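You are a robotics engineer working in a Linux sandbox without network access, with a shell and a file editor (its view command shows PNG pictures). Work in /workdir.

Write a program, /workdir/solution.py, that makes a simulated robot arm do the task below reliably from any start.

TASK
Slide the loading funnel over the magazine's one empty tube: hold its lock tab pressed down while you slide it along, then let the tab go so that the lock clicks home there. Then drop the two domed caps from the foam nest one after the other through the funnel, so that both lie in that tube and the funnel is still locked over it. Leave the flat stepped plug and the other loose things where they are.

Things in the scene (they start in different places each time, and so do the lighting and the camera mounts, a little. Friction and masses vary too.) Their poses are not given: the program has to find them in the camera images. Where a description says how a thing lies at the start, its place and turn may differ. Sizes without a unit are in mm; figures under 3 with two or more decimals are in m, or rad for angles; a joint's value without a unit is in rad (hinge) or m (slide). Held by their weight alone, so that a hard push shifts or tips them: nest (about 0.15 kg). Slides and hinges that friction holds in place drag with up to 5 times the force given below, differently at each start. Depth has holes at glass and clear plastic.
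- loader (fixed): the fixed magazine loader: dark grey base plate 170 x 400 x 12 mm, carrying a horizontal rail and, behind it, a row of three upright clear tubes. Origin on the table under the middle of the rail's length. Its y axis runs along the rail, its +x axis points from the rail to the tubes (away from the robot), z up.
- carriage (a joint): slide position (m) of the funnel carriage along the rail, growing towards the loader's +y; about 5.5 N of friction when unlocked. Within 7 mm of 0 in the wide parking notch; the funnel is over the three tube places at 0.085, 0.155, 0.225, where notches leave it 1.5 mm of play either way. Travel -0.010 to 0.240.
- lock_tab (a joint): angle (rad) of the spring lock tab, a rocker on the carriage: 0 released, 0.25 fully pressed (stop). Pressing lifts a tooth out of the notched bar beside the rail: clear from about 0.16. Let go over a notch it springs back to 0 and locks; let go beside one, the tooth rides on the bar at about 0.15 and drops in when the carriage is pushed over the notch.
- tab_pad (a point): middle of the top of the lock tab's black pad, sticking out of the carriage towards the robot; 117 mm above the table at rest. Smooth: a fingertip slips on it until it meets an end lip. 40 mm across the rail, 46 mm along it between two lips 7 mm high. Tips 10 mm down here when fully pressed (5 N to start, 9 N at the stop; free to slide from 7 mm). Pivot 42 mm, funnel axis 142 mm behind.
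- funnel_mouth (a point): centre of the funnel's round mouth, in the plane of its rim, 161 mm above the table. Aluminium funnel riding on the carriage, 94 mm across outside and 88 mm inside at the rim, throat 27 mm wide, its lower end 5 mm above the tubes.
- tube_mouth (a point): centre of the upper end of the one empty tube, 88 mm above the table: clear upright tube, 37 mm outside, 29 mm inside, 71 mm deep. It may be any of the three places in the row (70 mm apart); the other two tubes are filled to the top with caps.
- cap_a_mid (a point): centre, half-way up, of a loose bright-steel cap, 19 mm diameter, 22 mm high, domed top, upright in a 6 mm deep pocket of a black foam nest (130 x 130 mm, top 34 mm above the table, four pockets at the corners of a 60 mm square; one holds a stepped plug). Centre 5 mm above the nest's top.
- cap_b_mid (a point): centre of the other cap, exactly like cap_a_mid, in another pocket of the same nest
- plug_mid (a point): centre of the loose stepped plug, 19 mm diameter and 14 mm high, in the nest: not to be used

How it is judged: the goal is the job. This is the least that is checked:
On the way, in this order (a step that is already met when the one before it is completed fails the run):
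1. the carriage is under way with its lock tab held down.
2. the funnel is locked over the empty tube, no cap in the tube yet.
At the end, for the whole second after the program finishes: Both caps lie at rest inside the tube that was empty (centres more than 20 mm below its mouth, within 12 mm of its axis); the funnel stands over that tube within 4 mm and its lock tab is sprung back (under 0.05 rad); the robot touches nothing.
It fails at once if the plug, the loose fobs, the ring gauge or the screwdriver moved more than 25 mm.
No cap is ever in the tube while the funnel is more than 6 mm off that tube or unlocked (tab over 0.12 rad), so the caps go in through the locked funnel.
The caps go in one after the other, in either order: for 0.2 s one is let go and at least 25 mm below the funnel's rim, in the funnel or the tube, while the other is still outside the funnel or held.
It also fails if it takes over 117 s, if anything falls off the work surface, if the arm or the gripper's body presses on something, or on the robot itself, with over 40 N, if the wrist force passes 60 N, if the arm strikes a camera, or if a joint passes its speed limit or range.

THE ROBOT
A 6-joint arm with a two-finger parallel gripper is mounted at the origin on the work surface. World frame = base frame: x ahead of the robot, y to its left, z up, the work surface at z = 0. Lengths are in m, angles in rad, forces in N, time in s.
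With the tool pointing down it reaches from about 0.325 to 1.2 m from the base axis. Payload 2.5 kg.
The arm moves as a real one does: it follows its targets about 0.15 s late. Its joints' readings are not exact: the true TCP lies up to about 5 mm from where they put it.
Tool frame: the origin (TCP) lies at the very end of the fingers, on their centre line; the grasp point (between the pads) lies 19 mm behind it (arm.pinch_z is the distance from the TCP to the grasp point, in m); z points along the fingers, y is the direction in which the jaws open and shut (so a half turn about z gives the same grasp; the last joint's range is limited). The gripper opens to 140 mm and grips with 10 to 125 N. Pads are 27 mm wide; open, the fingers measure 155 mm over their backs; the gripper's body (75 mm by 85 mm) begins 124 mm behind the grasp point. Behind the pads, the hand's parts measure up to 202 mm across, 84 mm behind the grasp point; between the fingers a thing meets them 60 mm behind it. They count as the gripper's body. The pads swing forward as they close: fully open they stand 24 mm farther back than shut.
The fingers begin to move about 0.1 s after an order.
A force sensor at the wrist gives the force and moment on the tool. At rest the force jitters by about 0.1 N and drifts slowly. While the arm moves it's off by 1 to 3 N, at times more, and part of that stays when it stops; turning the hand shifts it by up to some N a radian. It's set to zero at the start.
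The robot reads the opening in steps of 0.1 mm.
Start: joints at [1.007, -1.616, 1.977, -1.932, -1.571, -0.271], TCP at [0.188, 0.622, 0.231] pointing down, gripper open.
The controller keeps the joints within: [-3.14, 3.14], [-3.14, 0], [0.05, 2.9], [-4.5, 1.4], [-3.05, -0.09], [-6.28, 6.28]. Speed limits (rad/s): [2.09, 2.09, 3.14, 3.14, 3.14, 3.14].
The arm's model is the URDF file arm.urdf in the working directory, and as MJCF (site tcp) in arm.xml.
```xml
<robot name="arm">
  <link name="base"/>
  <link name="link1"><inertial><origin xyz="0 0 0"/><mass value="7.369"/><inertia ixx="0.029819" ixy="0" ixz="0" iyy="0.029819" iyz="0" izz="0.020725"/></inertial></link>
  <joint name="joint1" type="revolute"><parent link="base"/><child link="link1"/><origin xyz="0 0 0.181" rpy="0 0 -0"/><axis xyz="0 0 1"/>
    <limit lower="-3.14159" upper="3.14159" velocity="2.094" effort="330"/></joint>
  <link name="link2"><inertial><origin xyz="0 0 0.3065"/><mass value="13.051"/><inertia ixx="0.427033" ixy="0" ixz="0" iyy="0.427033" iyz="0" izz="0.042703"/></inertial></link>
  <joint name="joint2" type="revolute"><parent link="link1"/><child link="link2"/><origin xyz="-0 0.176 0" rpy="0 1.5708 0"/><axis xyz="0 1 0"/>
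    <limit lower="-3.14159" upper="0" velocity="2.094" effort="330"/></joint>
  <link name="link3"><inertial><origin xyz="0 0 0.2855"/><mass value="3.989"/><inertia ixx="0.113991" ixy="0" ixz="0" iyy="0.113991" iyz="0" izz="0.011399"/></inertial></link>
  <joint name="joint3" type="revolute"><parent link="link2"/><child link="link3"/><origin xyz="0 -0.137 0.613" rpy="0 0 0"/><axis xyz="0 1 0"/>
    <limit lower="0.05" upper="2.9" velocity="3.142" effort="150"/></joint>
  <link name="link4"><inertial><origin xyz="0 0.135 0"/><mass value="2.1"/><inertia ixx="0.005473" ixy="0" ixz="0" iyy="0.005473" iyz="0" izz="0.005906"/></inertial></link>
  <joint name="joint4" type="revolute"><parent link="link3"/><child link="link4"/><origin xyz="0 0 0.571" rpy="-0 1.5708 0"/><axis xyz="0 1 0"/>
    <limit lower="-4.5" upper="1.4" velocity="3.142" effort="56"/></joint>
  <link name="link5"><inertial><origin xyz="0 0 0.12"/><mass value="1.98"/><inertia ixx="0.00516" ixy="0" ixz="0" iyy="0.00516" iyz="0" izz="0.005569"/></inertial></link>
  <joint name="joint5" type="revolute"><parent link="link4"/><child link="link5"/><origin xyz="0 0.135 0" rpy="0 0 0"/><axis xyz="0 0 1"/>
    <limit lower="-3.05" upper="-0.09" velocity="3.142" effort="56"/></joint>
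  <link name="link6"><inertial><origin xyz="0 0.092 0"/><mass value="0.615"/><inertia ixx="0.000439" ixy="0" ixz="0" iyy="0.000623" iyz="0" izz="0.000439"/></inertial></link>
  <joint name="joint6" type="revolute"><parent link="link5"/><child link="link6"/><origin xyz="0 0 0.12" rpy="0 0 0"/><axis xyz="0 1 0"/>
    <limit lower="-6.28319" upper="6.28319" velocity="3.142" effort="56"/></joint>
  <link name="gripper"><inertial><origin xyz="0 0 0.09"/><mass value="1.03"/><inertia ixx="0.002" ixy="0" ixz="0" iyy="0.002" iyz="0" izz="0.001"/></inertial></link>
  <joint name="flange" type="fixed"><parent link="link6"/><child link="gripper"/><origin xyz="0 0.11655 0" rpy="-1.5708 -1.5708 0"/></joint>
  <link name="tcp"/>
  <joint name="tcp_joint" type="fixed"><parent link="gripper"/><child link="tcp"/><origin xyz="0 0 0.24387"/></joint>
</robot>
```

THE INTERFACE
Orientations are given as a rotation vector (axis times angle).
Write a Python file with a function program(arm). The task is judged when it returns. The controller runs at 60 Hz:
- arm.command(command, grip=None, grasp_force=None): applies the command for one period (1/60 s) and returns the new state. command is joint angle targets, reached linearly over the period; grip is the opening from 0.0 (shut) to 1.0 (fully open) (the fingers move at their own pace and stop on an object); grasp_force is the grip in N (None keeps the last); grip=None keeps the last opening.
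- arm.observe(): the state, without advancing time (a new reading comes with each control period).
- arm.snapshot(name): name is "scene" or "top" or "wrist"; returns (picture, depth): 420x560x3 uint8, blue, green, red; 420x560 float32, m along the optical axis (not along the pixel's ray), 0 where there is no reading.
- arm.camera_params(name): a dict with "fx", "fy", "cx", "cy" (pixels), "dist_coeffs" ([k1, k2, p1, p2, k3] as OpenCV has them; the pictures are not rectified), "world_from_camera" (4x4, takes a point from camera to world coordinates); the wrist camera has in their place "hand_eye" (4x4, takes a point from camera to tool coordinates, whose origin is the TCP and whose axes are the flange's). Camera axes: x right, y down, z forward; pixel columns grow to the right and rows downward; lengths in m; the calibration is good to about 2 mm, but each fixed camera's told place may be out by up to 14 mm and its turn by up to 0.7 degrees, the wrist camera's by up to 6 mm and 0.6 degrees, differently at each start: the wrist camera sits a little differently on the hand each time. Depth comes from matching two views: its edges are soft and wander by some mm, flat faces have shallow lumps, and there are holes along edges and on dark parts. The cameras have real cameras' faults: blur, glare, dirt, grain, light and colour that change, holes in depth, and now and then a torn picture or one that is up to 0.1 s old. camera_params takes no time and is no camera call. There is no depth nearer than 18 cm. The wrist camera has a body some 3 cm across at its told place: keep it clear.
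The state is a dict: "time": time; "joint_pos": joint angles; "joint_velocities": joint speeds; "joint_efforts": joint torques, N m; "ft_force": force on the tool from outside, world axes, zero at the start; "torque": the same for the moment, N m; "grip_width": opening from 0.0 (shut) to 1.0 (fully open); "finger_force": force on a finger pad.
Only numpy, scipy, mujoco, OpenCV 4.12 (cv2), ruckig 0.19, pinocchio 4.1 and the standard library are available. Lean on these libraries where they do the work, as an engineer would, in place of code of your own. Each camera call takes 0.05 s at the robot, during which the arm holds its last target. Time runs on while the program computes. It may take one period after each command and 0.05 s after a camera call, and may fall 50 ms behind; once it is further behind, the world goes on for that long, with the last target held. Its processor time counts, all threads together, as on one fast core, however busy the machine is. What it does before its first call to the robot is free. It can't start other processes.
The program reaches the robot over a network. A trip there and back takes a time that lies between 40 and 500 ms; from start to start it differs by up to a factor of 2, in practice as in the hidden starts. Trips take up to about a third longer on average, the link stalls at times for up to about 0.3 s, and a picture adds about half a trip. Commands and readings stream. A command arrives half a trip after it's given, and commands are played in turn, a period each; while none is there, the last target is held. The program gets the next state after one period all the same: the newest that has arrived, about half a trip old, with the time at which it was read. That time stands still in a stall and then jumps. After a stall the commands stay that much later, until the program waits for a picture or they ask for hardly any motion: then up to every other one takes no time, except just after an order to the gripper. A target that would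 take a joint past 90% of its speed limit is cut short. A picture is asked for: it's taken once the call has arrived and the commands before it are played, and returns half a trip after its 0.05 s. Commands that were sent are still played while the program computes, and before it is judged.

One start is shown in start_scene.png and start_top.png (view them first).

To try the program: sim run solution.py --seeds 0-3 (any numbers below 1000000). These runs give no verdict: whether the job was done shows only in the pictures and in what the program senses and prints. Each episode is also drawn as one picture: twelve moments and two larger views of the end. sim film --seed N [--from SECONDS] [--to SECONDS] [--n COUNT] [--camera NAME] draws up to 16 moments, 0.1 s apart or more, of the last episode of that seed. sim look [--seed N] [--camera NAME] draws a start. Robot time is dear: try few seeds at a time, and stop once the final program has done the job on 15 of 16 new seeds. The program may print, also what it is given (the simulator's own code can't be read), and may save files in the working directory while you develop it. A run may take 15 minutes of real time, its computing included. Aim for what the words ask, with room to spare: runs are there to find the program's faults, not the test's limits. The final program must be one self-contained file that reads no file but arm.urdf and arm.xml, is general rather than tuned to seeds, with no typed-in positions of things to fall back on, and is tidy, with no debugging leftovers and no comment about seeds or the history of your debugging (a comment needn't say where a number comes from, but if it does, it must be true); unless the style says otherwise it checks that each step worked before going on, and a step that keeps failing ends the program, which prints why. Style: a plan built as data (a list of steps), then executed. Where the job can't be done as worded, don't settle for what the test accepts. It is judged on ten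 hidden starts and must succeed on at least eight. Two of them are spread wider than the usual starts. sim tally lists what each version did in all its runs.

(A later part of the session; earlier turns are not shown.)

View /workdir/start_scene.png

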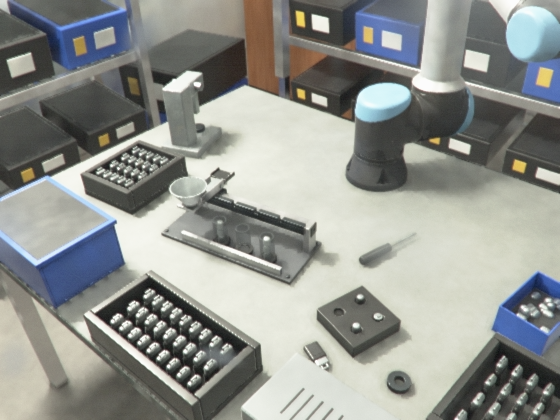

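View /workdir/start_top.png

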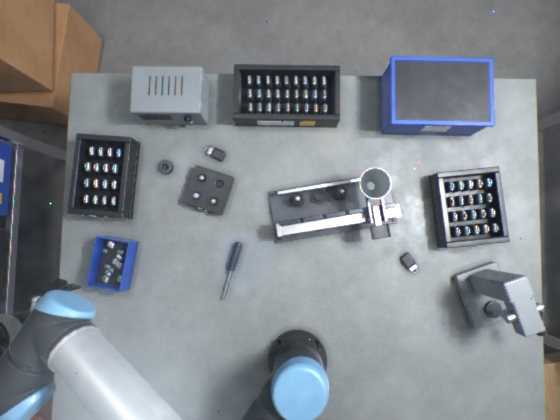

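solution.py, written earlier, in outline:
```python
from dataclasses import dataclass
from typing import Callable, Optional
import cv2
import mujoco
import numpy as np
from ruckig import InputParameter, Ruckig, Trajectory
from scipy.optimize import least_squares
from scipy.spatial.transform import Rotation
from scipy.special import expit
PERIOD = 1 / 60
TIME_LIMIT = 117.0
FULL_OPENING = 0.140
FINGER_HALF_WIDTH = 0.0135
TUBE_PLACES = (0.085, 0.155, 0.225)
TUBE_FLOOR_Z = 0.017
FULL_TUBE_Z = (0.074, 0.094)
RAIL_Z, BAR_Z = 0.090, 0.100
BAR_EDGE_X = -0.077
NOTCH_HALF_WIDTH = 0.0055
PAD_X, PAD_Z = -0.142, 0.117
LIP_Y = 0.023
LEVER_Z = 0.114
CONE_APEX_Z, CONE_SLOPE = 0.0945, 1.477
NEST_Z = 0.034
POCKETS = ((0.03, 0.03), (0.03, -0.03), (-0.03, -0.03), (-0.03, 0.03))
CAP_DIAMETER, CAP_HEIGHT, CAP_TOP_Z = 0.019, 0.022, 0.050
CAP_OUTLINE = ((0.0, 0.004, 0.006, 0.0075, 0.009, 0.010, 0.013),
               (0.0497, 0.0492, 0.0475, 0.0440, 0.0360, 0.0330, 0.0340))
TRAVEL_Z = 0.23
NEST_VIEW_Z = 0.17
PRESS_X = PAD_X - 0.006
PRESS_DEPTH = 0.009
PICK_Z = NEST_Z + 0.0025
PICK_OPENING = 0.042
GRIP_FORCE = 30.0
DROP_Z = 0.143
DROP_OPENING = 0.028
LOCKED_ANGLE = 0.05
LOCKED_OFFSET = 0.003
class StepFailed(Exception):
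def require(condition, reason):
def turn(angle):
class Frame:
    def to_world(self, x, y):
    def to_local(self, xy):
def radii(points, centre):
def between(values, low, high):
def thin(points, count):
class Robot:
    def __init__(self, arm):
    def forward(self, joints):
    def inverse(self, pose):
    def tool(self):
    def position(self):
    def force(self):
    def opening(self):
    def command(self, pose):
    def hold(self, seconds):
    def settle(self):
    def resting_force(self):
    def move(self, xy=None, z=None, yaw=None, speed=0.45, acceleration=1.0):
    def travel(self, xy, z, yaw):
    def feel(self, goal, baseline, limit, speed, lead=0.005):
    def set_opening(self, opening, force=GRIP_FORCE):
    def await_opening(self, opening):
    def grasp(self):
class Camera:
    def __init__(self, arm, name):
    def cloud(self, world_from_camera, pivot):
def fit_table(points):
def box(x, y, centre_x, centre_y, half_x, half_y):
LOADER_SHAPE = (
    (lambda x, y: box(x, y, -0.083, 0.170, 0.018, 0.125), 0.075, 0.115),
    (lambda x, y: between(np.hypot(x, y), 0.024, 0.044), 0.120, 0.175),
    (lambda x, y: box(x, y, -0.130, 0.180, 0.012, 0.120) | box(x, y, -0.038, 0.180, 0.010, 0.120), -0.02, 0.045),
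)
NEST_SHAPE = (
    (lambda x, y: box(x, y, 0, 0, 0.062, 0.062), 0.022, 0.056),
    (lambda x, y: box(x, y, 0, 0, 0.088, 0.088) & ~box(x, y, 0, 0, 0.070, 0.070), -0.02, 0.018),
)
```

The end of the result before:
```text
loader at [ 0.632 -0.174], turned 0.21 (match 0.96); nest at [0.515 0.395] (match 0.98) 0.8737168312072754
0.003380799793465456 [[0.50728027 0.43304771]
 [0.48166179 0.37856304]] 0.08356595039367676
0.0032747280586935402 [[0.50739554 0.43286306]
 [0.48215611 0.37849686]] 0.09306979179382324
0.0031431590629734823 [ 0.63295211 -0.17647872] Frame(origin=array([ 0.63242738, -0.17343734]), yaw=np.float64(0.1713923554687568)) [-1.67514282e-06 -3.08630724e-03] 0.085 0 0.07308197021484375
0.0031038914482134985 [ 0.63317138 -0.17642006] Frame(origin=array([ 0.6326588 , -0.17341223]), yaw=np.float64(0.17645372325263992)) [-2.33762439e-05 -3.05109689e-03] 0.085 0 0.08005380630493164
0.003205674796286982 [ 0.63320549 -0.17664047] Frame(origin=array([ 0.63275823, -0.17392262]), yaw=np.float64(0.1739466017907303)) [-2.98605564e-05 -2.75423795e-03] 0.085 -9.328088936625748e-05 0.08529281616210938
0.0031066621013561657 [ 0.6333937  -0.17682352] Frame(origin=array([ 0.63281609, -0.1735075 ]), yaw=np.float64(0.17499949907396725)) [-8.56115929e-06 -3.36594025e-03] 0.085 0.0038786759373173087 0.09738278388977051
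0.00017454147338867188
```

```bash
cd /workdir; cat solution.py rec.py > dev.py; sim run dev.py --seeds 1
```

```text
seed 1: ran (66.2 s, 0.95 s of it while the program computed)
  peaks (forces smoothed over 0.04 s; joint_speed as a share of its limit): {'wrist_N': 54.74, 'joint_speed': 0.64}
  printed:
      0.0 s  find the loader and the nest: loader at [ 0.632 -0.174], turned 0.21 (match 0.97); nest at [0.515 0.395] (match 0.97)
     11.4 s  measure the loader: carriage at -3.2 mm, empty tube at 85 mm; camera mount off by [ 2.1 -4.1 -0.7] mm, mm, mrad
     31.2 s  slide the funnel over the empty tube: try 1 failed: the carriage does not slide
     39.9 s  slide the funnel over the empty tube: try 2 failed: the lock tab pushes back with 51.1 N
     48.3 s  slide the funnel over the empty tube: try 3 failed: the lock tab pushes back with 46.6 N
     64.5 s  slide the funnel over the empty tube: try 4 failed: the carriage does not slide
    Stopped: could not slide the funnel over the empty tube.
    d/r_382997.pkl
seed 1 drawn, picture: /workdir/pics/film_3_1.png
1 run
```

```bash
cd /workdir; cat > lg.py <<'E'
import pickle,sys,numpy as np
from solution import *
S,L=pickle.load(open(sys.argv[1],'rb'))
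class A:
    def observe(s):return dict(joint_pos=L[0,7:13])
r=Robot(A());t0,t1,st=float(sys.argv[2]),float(sys.argv[3]),int(sys.argv[4])
np.set_printoptions(precision=1,suppress=True,linewidth=200,floatmode='fixed')
for l in L[(L[:,0]>t0)&(L[:,0]<t1)][::st]:
    print('%.2f'%l[0],r.forward(l[1:7])[:3,3]*1000,r.forward(l[7:13])[:3,3]*1000,l[13:16],'%.1f %.1f'%(l[16]*140,l[17]))
E
python lg.py d/r_382997.pkl 13 32 8
```

View /workdir/pics/film_3_1.png

```text
13.01 [ 507.4 -115.2  246.1] [511.6 -93.4 250.0] [-1.3 -0.4 -0.3] 123.9 0.0
13.12 [ 504.2 -131.8  243.2] [511.4 -94.1 249.9] [-1.2  0.5  0.0] 96.8 0.0
13.26 [ 500.8 -149.3  240.0] [510.6 -98.3 249.1] [-0.7  1.0 -0.3] 61.4 0.0
13.41 [ 497.4 -166.9  236.9] [ 508.7 -108.6  247.3] [-1.1 -0.2 -0.5] 23.9 0.0
13.51 [ 494.2 -183.6  234.0] [ 506.9 -118.1  245.6] [-1.0  0.2  0.2] 0.9 0.0
13.68 [ 491.8 -196.1  231.7] [ 503.2 -137.8  242.1] [-0.3 -0.6 -0.1] 0.0 0.0
13.81 [ 490.4 -203.4  230.4] [ 499.8 -155.1  239.0] [ 0.5 -1.1 -0.5] 0.0 0.0
13.88 [ 490.0 -205.8  230.0] [ 497.9 -164.9  237.2] [ 0.8 -1.1  0.3] 0.0 0.0
14.07 [ 490.0 -205.9  229.9] [ 493.7 -186.6  233.4] [ 0.1 -0.8  0.3] 0.0 0.0
14.20 [ 489.9 -205.9  223.9] [ 491.6 -197.6  231.4] [ 0.8 -0.1  0.9] 0.0 0.0
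14.32 [ 489.9 -205.9  205.4] [ 490.5 -203.1  230.5] [0.1 0.2 0.0] 0.0 0.0
14.47 [ 489.9 -205.9  185.6] [ 490.0 -205.5  230.0] [ 0.2  0.8 -0.1] 0.0 0.0
14.57 [ 490.0 -205.9  177.4] [ 490.1 -205.9  228.7] [0.3 1.0 0.7] 0.0 0.0
14.73 [ 490.0 -205.9  176.9] [ 490.2 -206.1  216.0] [0.0 0.6 0.9] 0.0 0.0
14.87 [ 489.9 -205.9  170.9] [ 490.1 -206.0  197.2] [0.3 0.1 0.2] 0.0 0.0
15.01 [ 489.9 -205.9  153.5] [ 489.8 -205.7  182.2] [ 0.5 -0.0 -0.6] 0.0 0.0
15.14 [ 489.9 -205.9  136.6] [ 489.8 -205.8  177.7] [0.5 0.3 0.1] 0.0 0.0
15.28 [ 490.0 -205.9  131.3] [ 490.1 -206.0  174.0] [0.2 1.0 0.7] 0.0 0.0
15.41 [ 490.0 -205.9  131.3] [ 490.1 -206.0  161.9] [ 0.8  0.4 -0.3] 0.0 0.0
15.53 [ 490.0 -205.9  131.3] [ 490.0 -205.9  148.7] [0.3 0.9 0.0] 0.0 0.0
15.66 [ 490.0 -205.9  131.3] [ 489.9 -205.8  136.7] [ 0.1  1.0 -1.2] 0.0 0.0
15.79 [ 490.0 -205.9  131.3] [ 489.8 -205.7  132.1] [ 0.5  0.7 -0.5] 0.0 0.0
15.93 [ 490.0 -205.9  131.3] [ 489.9 -205.9  131.4] [ 0.3  0.6 -0.0] 0.0 0.0
16.07 [ 490.0 -205.9  131.3] [ 489.9 -205.9  131.3] [ 0.4  0.7 -0.1] 0.0 0.0
16.19 [ 490.0 -205.9  130.7] [ 489.9 -205.9  131.3] [0.4 0.5 0.0] 0.0 0.0
16.32 [ 490.0 -205.9  129.7] [ 489.9 -205.8  131.2] [0.4 0.6 0.0] 0.0 0.0
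16.47 [ 490.0 -205.9  128.6] [ 490.0 -205.9  131.3] [0.4 0.6 0.0] 0.0 0.0
16.56 [ 490.0 -205.9  127.5] [ 490.0 -205.8  131.2] [ 0.3  0.6 -0.2] 0.0 0.0
16.74 [ 490.0 -205.9  126.5] [ 490.0 -205.9  130.2] [0.4 0.8 0.2] 0.0 0.0
16.88 [ 490.0 -205.9  125.4] [ 490.0 -205.8  129.1] [ 0.2  0.6 -0.1] 0.0 0.0
16.99 [ 490.0 -205.9  124.3] [ 490.0 -205.8  128.2] [0.3 0.5 0.0] 0.0 0.0
17.14 [ 490.0 -205.9  123.3] [ 490.0 -205.8  127.1] [ 0.4  0.6 -0.0] 0.0 0.0
17.25 [ 490.0 -205.9  122.2] [ 489.9 -205.8  126.3] [ 0.4  0.7 -0.1] 0.0 0.0
17.38 [ 490.0 -205.9  121.1] [ 490.0 -205.9  125.3] [ 0.4  0.7 -0.3] 0.0 0.0
17.54 [ 490.0 -205.9  120.1] [ 490.0 -205.9  124.0] [0.4 0.8 0.1] 0.0 0.0
17.67 [ 490.0 -205.9  119.0] [ 489.9 -205.8  123.0] [ 0.4  0.6 -0.0] 0.0 0.0
17.80 [ 490.0 -205.9  117.9] [ 490.0 -205.9  121.9] [ 0.3  0.7 -0.1] 0.0 0.0
17.93 [ 490.0 -205.9  116.9] [ 489.9 -205.9  120.8] [0.5 1.0 0.0] 0.0 0.0
18.06 [ 490.0 -205.9  115.8] [ 490.0 -205.9  119.9] [0.7 0.8 0.1] 0.0 0.0
18.21 [ 490.0 -205.9  114.5] [ 490.0 -206.0  118.9] [-1.8  1.9  5.1] -0.0 2.6
18.30 [ 490.0 -205.9  111.8] [ 490.0 -206.0  118.2] [-2.0  1.7  5.5] -0.0 2.8
18.47 [ 490.0 -205.9  110.7] [ 490.0 -206.0  116.8] [-2.9  1.5  6.4] -0.0 3.1
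18.55 [ 490.0 -205.9  110.7] [ 490.0 -206.0  116.2] [-3.2  1.7  6.4] -0.0 3.2
18.73 [ 490.0 -205.9  110.7] [ 490.0 -206.0  113.6] [-3.4  1.3  7.2] -0.0 3.7
18.87 [ 490.0 -205.9  110.7] [ 490.0 -206.0  111.6] [-2.5  1.7  7.6] -0.0 4.0
19.00 [ 490.0 -205.9  110.7] [ 490.1 -206.0  111.1] [-2.7  2.0  7.5] -0.0 4.0
19.12 [ 490.0 -205.9  110.7] [ 490.1 -206.0  111.1] [-3.0  1.9  7.5] -0.0 4.0
19.24 [ 489.7 -204.4  110.7] [ 490.1 -206.0  111.0] [-2.7  2.2  7.7] -0.0 4.0
19.40 [ 489.3 -202.4  110.7] [ 490.1 -206.1  111.0] [-2.7  2.1  7.7] -0.0 4.0
19.52 [ 489.1 -201.1  110.7] [ 490.1 -206.0  111.1] [-2.7  1.8  7.6] -0.0 4.0
19.68 [ 489.0 -200.7  110.7] [ 490.1 -205.6  111.3] [-2.6 -3.6  7.6] -0.0 4.0
19.81 [ 488.9 -200.0  110.7] [ 490.0 -204.2  111.5] [-0.5 -3.9  7.7] -0.0 3.9
19.94 [ 488.6 -198.3  110.7] [ 489.8 -202.6  111.5] [-0.5 -3.4  7.6] -0.0 3.9
20.07 [ 488.4 -197.1  110.7] [ 489.6 -201.9  111.5] [-0.7 -3.6  7.8] -0.0 3.9
20.19 [ 488.3 -196.6  110.7] [ 489.5 -201.4  111.6] [-0.5 -3.5  7.6] -0.0 3.9
20.30 [ 488.1 -195.6  110.7] [ 489.4 -200.3  111.5] [-0.4 -3.5  7.3] -0.0 3.9
20.47 [ 487.8 -193.9  110.7] [ 489.1 -198.6  111.5] [-0.2 -3.5  7.4] -0.0 3.9
20.59 [ 487.7 -193.0  110.7] [ 488.9 -197.8  111.5] [-0.3 -3.7  7.7] -0.0 3.9
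20.74 [ 487.6 -192.3  110.7] [ 488.8 -197.0  111.5] [-0.3 -3.7  7.7] -0.0 3.9
20.84 [ 487.5 -191.7  110.7] [ 488.8 -196.5  111.8] [  0.9 -11.4   7.2] -0.0 8.0
21.01 [ 487.2 -190.5  110.7] [ 488.6 -195.2  112.0] [  0.5 -11.6   6.9] -0.0 8.2
21.14 [ 487.1 -189.6  110.7] [ 488.4 -194.3  111.9] [  0.4 -12.0   6.8] -0.0 8.2
21.27 [ 487.0 -188.9  110.7] [ 488.3 -193.6  112.0] [  0.6 -11.8   6.9] -0.0 8.2
21.41 [ 486.8 -188.1  110.7] [ 488.1 -192.5  111.9] [  0.6 -11.8   6.8] -0.0 8.2
21.54 [ 486.6 -186.9  110.7] [ 488.0 -191.6  112.0] [  0.4 -11.6   6.9] -0.0 8.2
21.64 [ 486.5 -186.3  110.7] [ 487.9 -191.1  111.9] [  0.6 -11.6   7.1] -0.0 8.2
21.76 [ 486.4 -185.7  110.7] [ 487.8 -190.5  112.0] [  0.4 -11.7   7.1] -0.0 8.2
21.93 [ 486.2 -184.6  110.7] [ 487.5 -189.1  111.9] [  0.4 -11.6   6.8] -0.0 8.2
22.06 [ 486.0 -183.5  110.7] [ 487.4 -188.3  111.9] [  0.3 -11.8   6.8] -0.0 8.2
22.20 [ 485.9 -182.9  110.7] [ 487.3 -187.6  112.0] [  0.4 -11.8   7.2] -0.0 8.2
22.32 [ 485.8 -182.2  110.7] [ 487.1 -186.9  111.9] [  0.4 -11.8   6.7] -0.0 8.3
22.45 [ 485.6 -181.2  110.7] [ 487.0 -185.9  111.9] [  0.5 -11.8   6.9] -0.0 8.3
22.57 [ 485.4 -180.3  110.7] [ 486.8 -185.1  111.9] [  0.4 -11.6   6.9] -0.0 8.3
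22.72 [ 485.3 -179.5  110.7] [ 486.7 -184.3  111.9] [  0.2 -11.9   7.0] -0.0 8.3
22.85 [ 485.3 -179.3  110.7] [ 486.5 -183.4  111.9] [  0.5 -11.8   6.9] -0.0 8.3
22.99 [ 485.3 -179.3  110.7] [ 486.3 -182.4  111.9] [  0.5 -11.5   7.1] -0.0 8.3
23.14 [ 485.3 -179.3  110.7] [ 486.2 -181.5  111.9] [  0.3 -11.5   7.1] -0.0 8.3
23.25 [ 485.3 -179.3  110.7] [ 486.1 -181.1  111.9] [  0.3 -11.7   7.1] -0.0 8.3
23.38 [ 485.3 -179.3  110.7] [ 486.1 -180.9  111.9] [  0.3 -11.7   7.2] -0.0 8.3
23.53 [ 485.3 -179.3  110.7] [ 486.1 -180.9  111.9] [  0.3 -11.7   7.1] -0.0 8.3
23.66 [ 485.3 -179.3  110.7] [ 486.1 -180.9  111.9] [  0.4 -11.9   7.1] -0.0 8.3
23.80 [ 485.3 -179.3  110.7] [ 486.1 -180.9  111.9] [  0.3 -11.5   7.1] -0.0 8.3
23.92 [ 485.3 -179.3  110.7] [ 486.1 -180.9  111.9] [  0.3 -11.7   7.1] -0.0 8.3
24.07 [ 485.3 -179.3  110.7] [ 486.1 -180.9  111.9] [  0.3 -11.6   7.1] -0.0 8.3
24.20 [ 485.3 -179.3  110.7] [ 486.1 -180.9  111.9] [  0.4 -11.6   7.2] -0.0 8.3
24.33 [ 485.3 -179.3  110.7] [ 486.1 -180.9  111.9] [  0.4 -11.5   7.1] -0.0 8.3
24.46 [ 485.3 -179.3  110.7] [ 486.1 -180.9  111.9] [  0.3 -11.6   7.1] -0.0 8.3
24.60 [ 485.3 -179.3  110.7] [ 486.1 -180.9  111.9] [  0.3 -11.6   7.0] -0.0 8.3
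24.71 [ 485.3 -179.3  110.7] [ 486.1 -180.9  111.9] [  0.3 -11.7   6.9] -0.0 8.3
24.86 [ 485.3 -179.3  110.7] [ 486.1 -180.9  111.9] [  0.4 -11.7   7.2] -0.0 8.3
24.99 [ 485.3 -179.3  110.7] [ 486.1 -180.9  111.9] [  0.3 -11.5   6.9] -0.0 8.3
25.12 [ 485.3 -179.3  110.7] [ 486.1 -180.9  111.9] [  0.2 -11.6   7.0] -0.0 8.3
25.26 [ 485.3 -179.3  110.7] [ 486.1 -180.9  111.9] [  0.4 -11.7   7.1] -0.0 8.3
25.39 [ 485.3 -179.3  110.7] [ 486.1 -180.9  111.9] [  0.2 -11.6   7.1] -0.0 8.3
25.51 [ 485.3 -179.3  110.7] [ 486.1 -180.9  111.9] [  0.6 -11.4   7.1] -0.0 8.3
25.68 [ 485.3 -179.3  110.7] [ 486.1 -180.9  111.9] [  0.4 -11.6   7.0] -0.0 8.3
25.79 [ 485.3 -179.3  110.7] [ 486.1 -180.9  111.9] [  0.4 -11.6   7.0] -0.0 8.3
25.93 [ 485.3 -179.3  110.7] [ 486.1 -180.9  111.9] [  0.7 -11.5   7.1] -0.0 8.3
26.07 [ 485.3 -179.3  110.7] [ 486.1 -180.9  111.9] [  0.3 -11.6   7.0] -0.0 8.3
26.20 [ 485.3 -179.3  110.7] [ 486.1 -180.9  111.9] [  0.4 -11.5   7.1] -0.0 8.3
26.32 [ 485.3 -179.3  110.7] [ 486.1 -180.9  111.9] [  0.4 -11.7   7.1] -0.0 8.3
26.48 [ 485.3 -179.3  110.7] [ 486.1 -180.9  111.9] [  0.4 -11.4   7.1] -0.0 8.3
26.58 [ 485.3 -179.3  110.7] [ 486.1 -180.9  112.0] [  0.4 -11.6   7.1] -0.0 8.3
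26.73 [ 485.3 -179.3  110.7] [ 486.1 -180.9  111.9] [  0.4 -11.6   7.0] -0.0 8.3
26.80 [ 485.3 -179.3  110.7] [ 486.1 -180.9  111.9] [  0.2 -11.7   7.2] -0.0 8.3
27.00 [ 485.3 -179.3  110.7] [ 486.1 -180.9  111.9] [  0.6 -11.7   7.2] -0.0 8.3
27.13 [ 485.3 -179.3  110.7] [ 486.1 -180.9  111.9] [  0.4 -11.6   7.1] -0.0 8.3
27.25 [ 485.3 -179.3  110.7] [ 486.1 -180.9  111.9] [  0.3 -11.6   7.2] -0.0 8.3
27.38 [ 485.3 -179.3  110.7] [ 486.1 -180.9  111.9] [  0.3 -11.6   7.0] -0.0 8.3
27.53 [ 485.3 -179.3  110.7] [ 486.1 -180.9  111.9] [  0.3 -11.4   7.0] -0.0 8.3
27.66 [ 485.3 -179.3  110.7] [ 486.1 -180.9  111.9] [  0.2 -11.7   6.9] -0.0 8.3
27.77 [ 485.3 -179.3  110.7] [ 486.1 -180.9  111.9] [  0.3 -11.6   7.1] -0.0 8.3
27.93 [ 485.3 -179.3  110.7] [ 486.1 -180.9  111.9] [  0.5 -11.5   7.1] -0.0 8.3
28.03 [ 485.3 -179.3  110.7] [ 486.1 -180.9  111.9] [  0.5 -11.7   7.1] -0.0 8.3
28.18 [ 485.3 -179.3  110.7] [ 486.1 -180.9  111.9] [  0.5 -11.7   7.1] -0.0 8.3
28.34 [ 485.3 -179.3  110.7] [ 486.1 -180.9  111.9] [  0.5 -11.6   7.0] -0.0 8.3
28.47 [ 485.3 -179.3  110.7] [ 486.1 -180.9  111.9] [  0.4 -11.6   7.1] -0.0 8.3
28.59 [ 485.3 -179.3  110.7] [ 486.1 -180.9  111.9] [  0.4 -11.6   7.2] -0.0 8.3
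28.70 [ 485.3 -179.3  110.7] [ 486.1 -180.9  111.9] [  0.5 -11.7   7.0] -0.0 8.3
28.88 [ 485.3 -179.3  110.7] [ 486.1 -180.9  111.9] [  0.3 -11.6   7.0] -0.0 8.3
29.01 [ 485.3 -179.3  110.7] [ 486.1 -180.9  111.9] [  0.4 -11.5   7.2] -0.0 8.3
29.14 [ 485.3 -179.3  110.7] [ 486.1 -180.9  111.9] [  0.3 -11.7   7.1] -0.0 8.3
29.27 [ 485.3 -179.3  110.7] [ 486.1 -180.9  111.9] [  0.3 -11.5   7.2] -0.0 8.3
29.41 [ 485.3 -179.3  110.7] [ 486.1 -180.9  111.9] [  0.3 -11.5   7.1] -0.0 8.3
29.53 [ 485.6 -181.4  110.7] [ 486.1 -180.9  111.9] [  0.6 -11.6   7.1] -0.0 8.3
29.67 [ 485.8 -182.2  110.7] [ 486.1 -180.9  111.9] [  0.4 -11.5   7.1] -0.0 8.3
29.80 [ 485.8 -182.2  114.1] [ 486.1 -180.9  111.9] [  0.3 -11.4   7.1] -0.0 8.2
29.93 [ 485.8 -182.2  119.4] [ 486.1 -181.5  111.7] [-0.9 -3.2  7.8] -0.0 6.4
30.03 [ 485.8 -182.2  124.7] [ 486.1 -181.9  111.2] [-0.6  3.5  7.8] -0.0 4.1
30.18 [ 485.8 -182.2  130.1] [ 486.0 -182.1  112.5] [-1.3  4.0  6.6] -0.0 3.6
30.32 [ 485.8 -182.2  132.7] [ 485.8 -182.2  117.0] [ 0.7  0.6 -0.2] -0.0 0.0
30.47 [ 485.8 -182.2  134.3] [ 485.8 -182.2  122.3] [ 1.0  0.5 -0.2] -0.0 0.0
30.58 [ 485.8 -182.2  147.7] [ 485.8 -182.2  126.5] [0.9 0.6 0.3] -0.0 0.0
30.72 [ 485.8 -182.2  175.9] [ 485.8 -182.3  130.7] [0.4 0.9 0.5] -0.0 0.0
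30.88 [ 485.8 -182.2  206.4] [ 485.7 -182.2  133.2] [ 0.4  0.6 -0.6] -0.0 0.0
31.00 [ 485.8 -182.2  225.7] [ 485.5 -182.0  140.3] [ 0.5  0.0 -1.3] -0.0 0.0
31.13 [ 485.8 -182.2  230.0] [ 485.6 -182.1  159.6] [ 0.8  0.4 -1.7] -0.0 0.0
31.27 [ 485.9 -182.8  230.0] [ 486.0 -182.4  188.2] [1.3 1.0 0.6] -0.0 0.0
31.40 [ 487.3 -190.8  230.0] [ 486.2 -182.6  213.9] [0.1 0.5 2.1] -0.0 0.0
31.53 [ 489.3 -202.3  230.0] [ 486.1 -182.5  226.6] [0.6 0.8 0.7] -0.0 0.0
31.67 [ 489.9 -205.8  230.0] [ 485.9 -182.6  229.5] [ 0.3  0.8 -0.1] -0.0 0.0
31.80 [ 489.9 -205.9  229.0] [ 486.7 -187.1  229.9] [0.2 1.1 0.2] -0.0 0.0
31.93 [ 489.9 -205.9  218.0] [ 488.5 -197.0  230.0] [ 0.5  0.3 -0.2] -0.0 0.0
```

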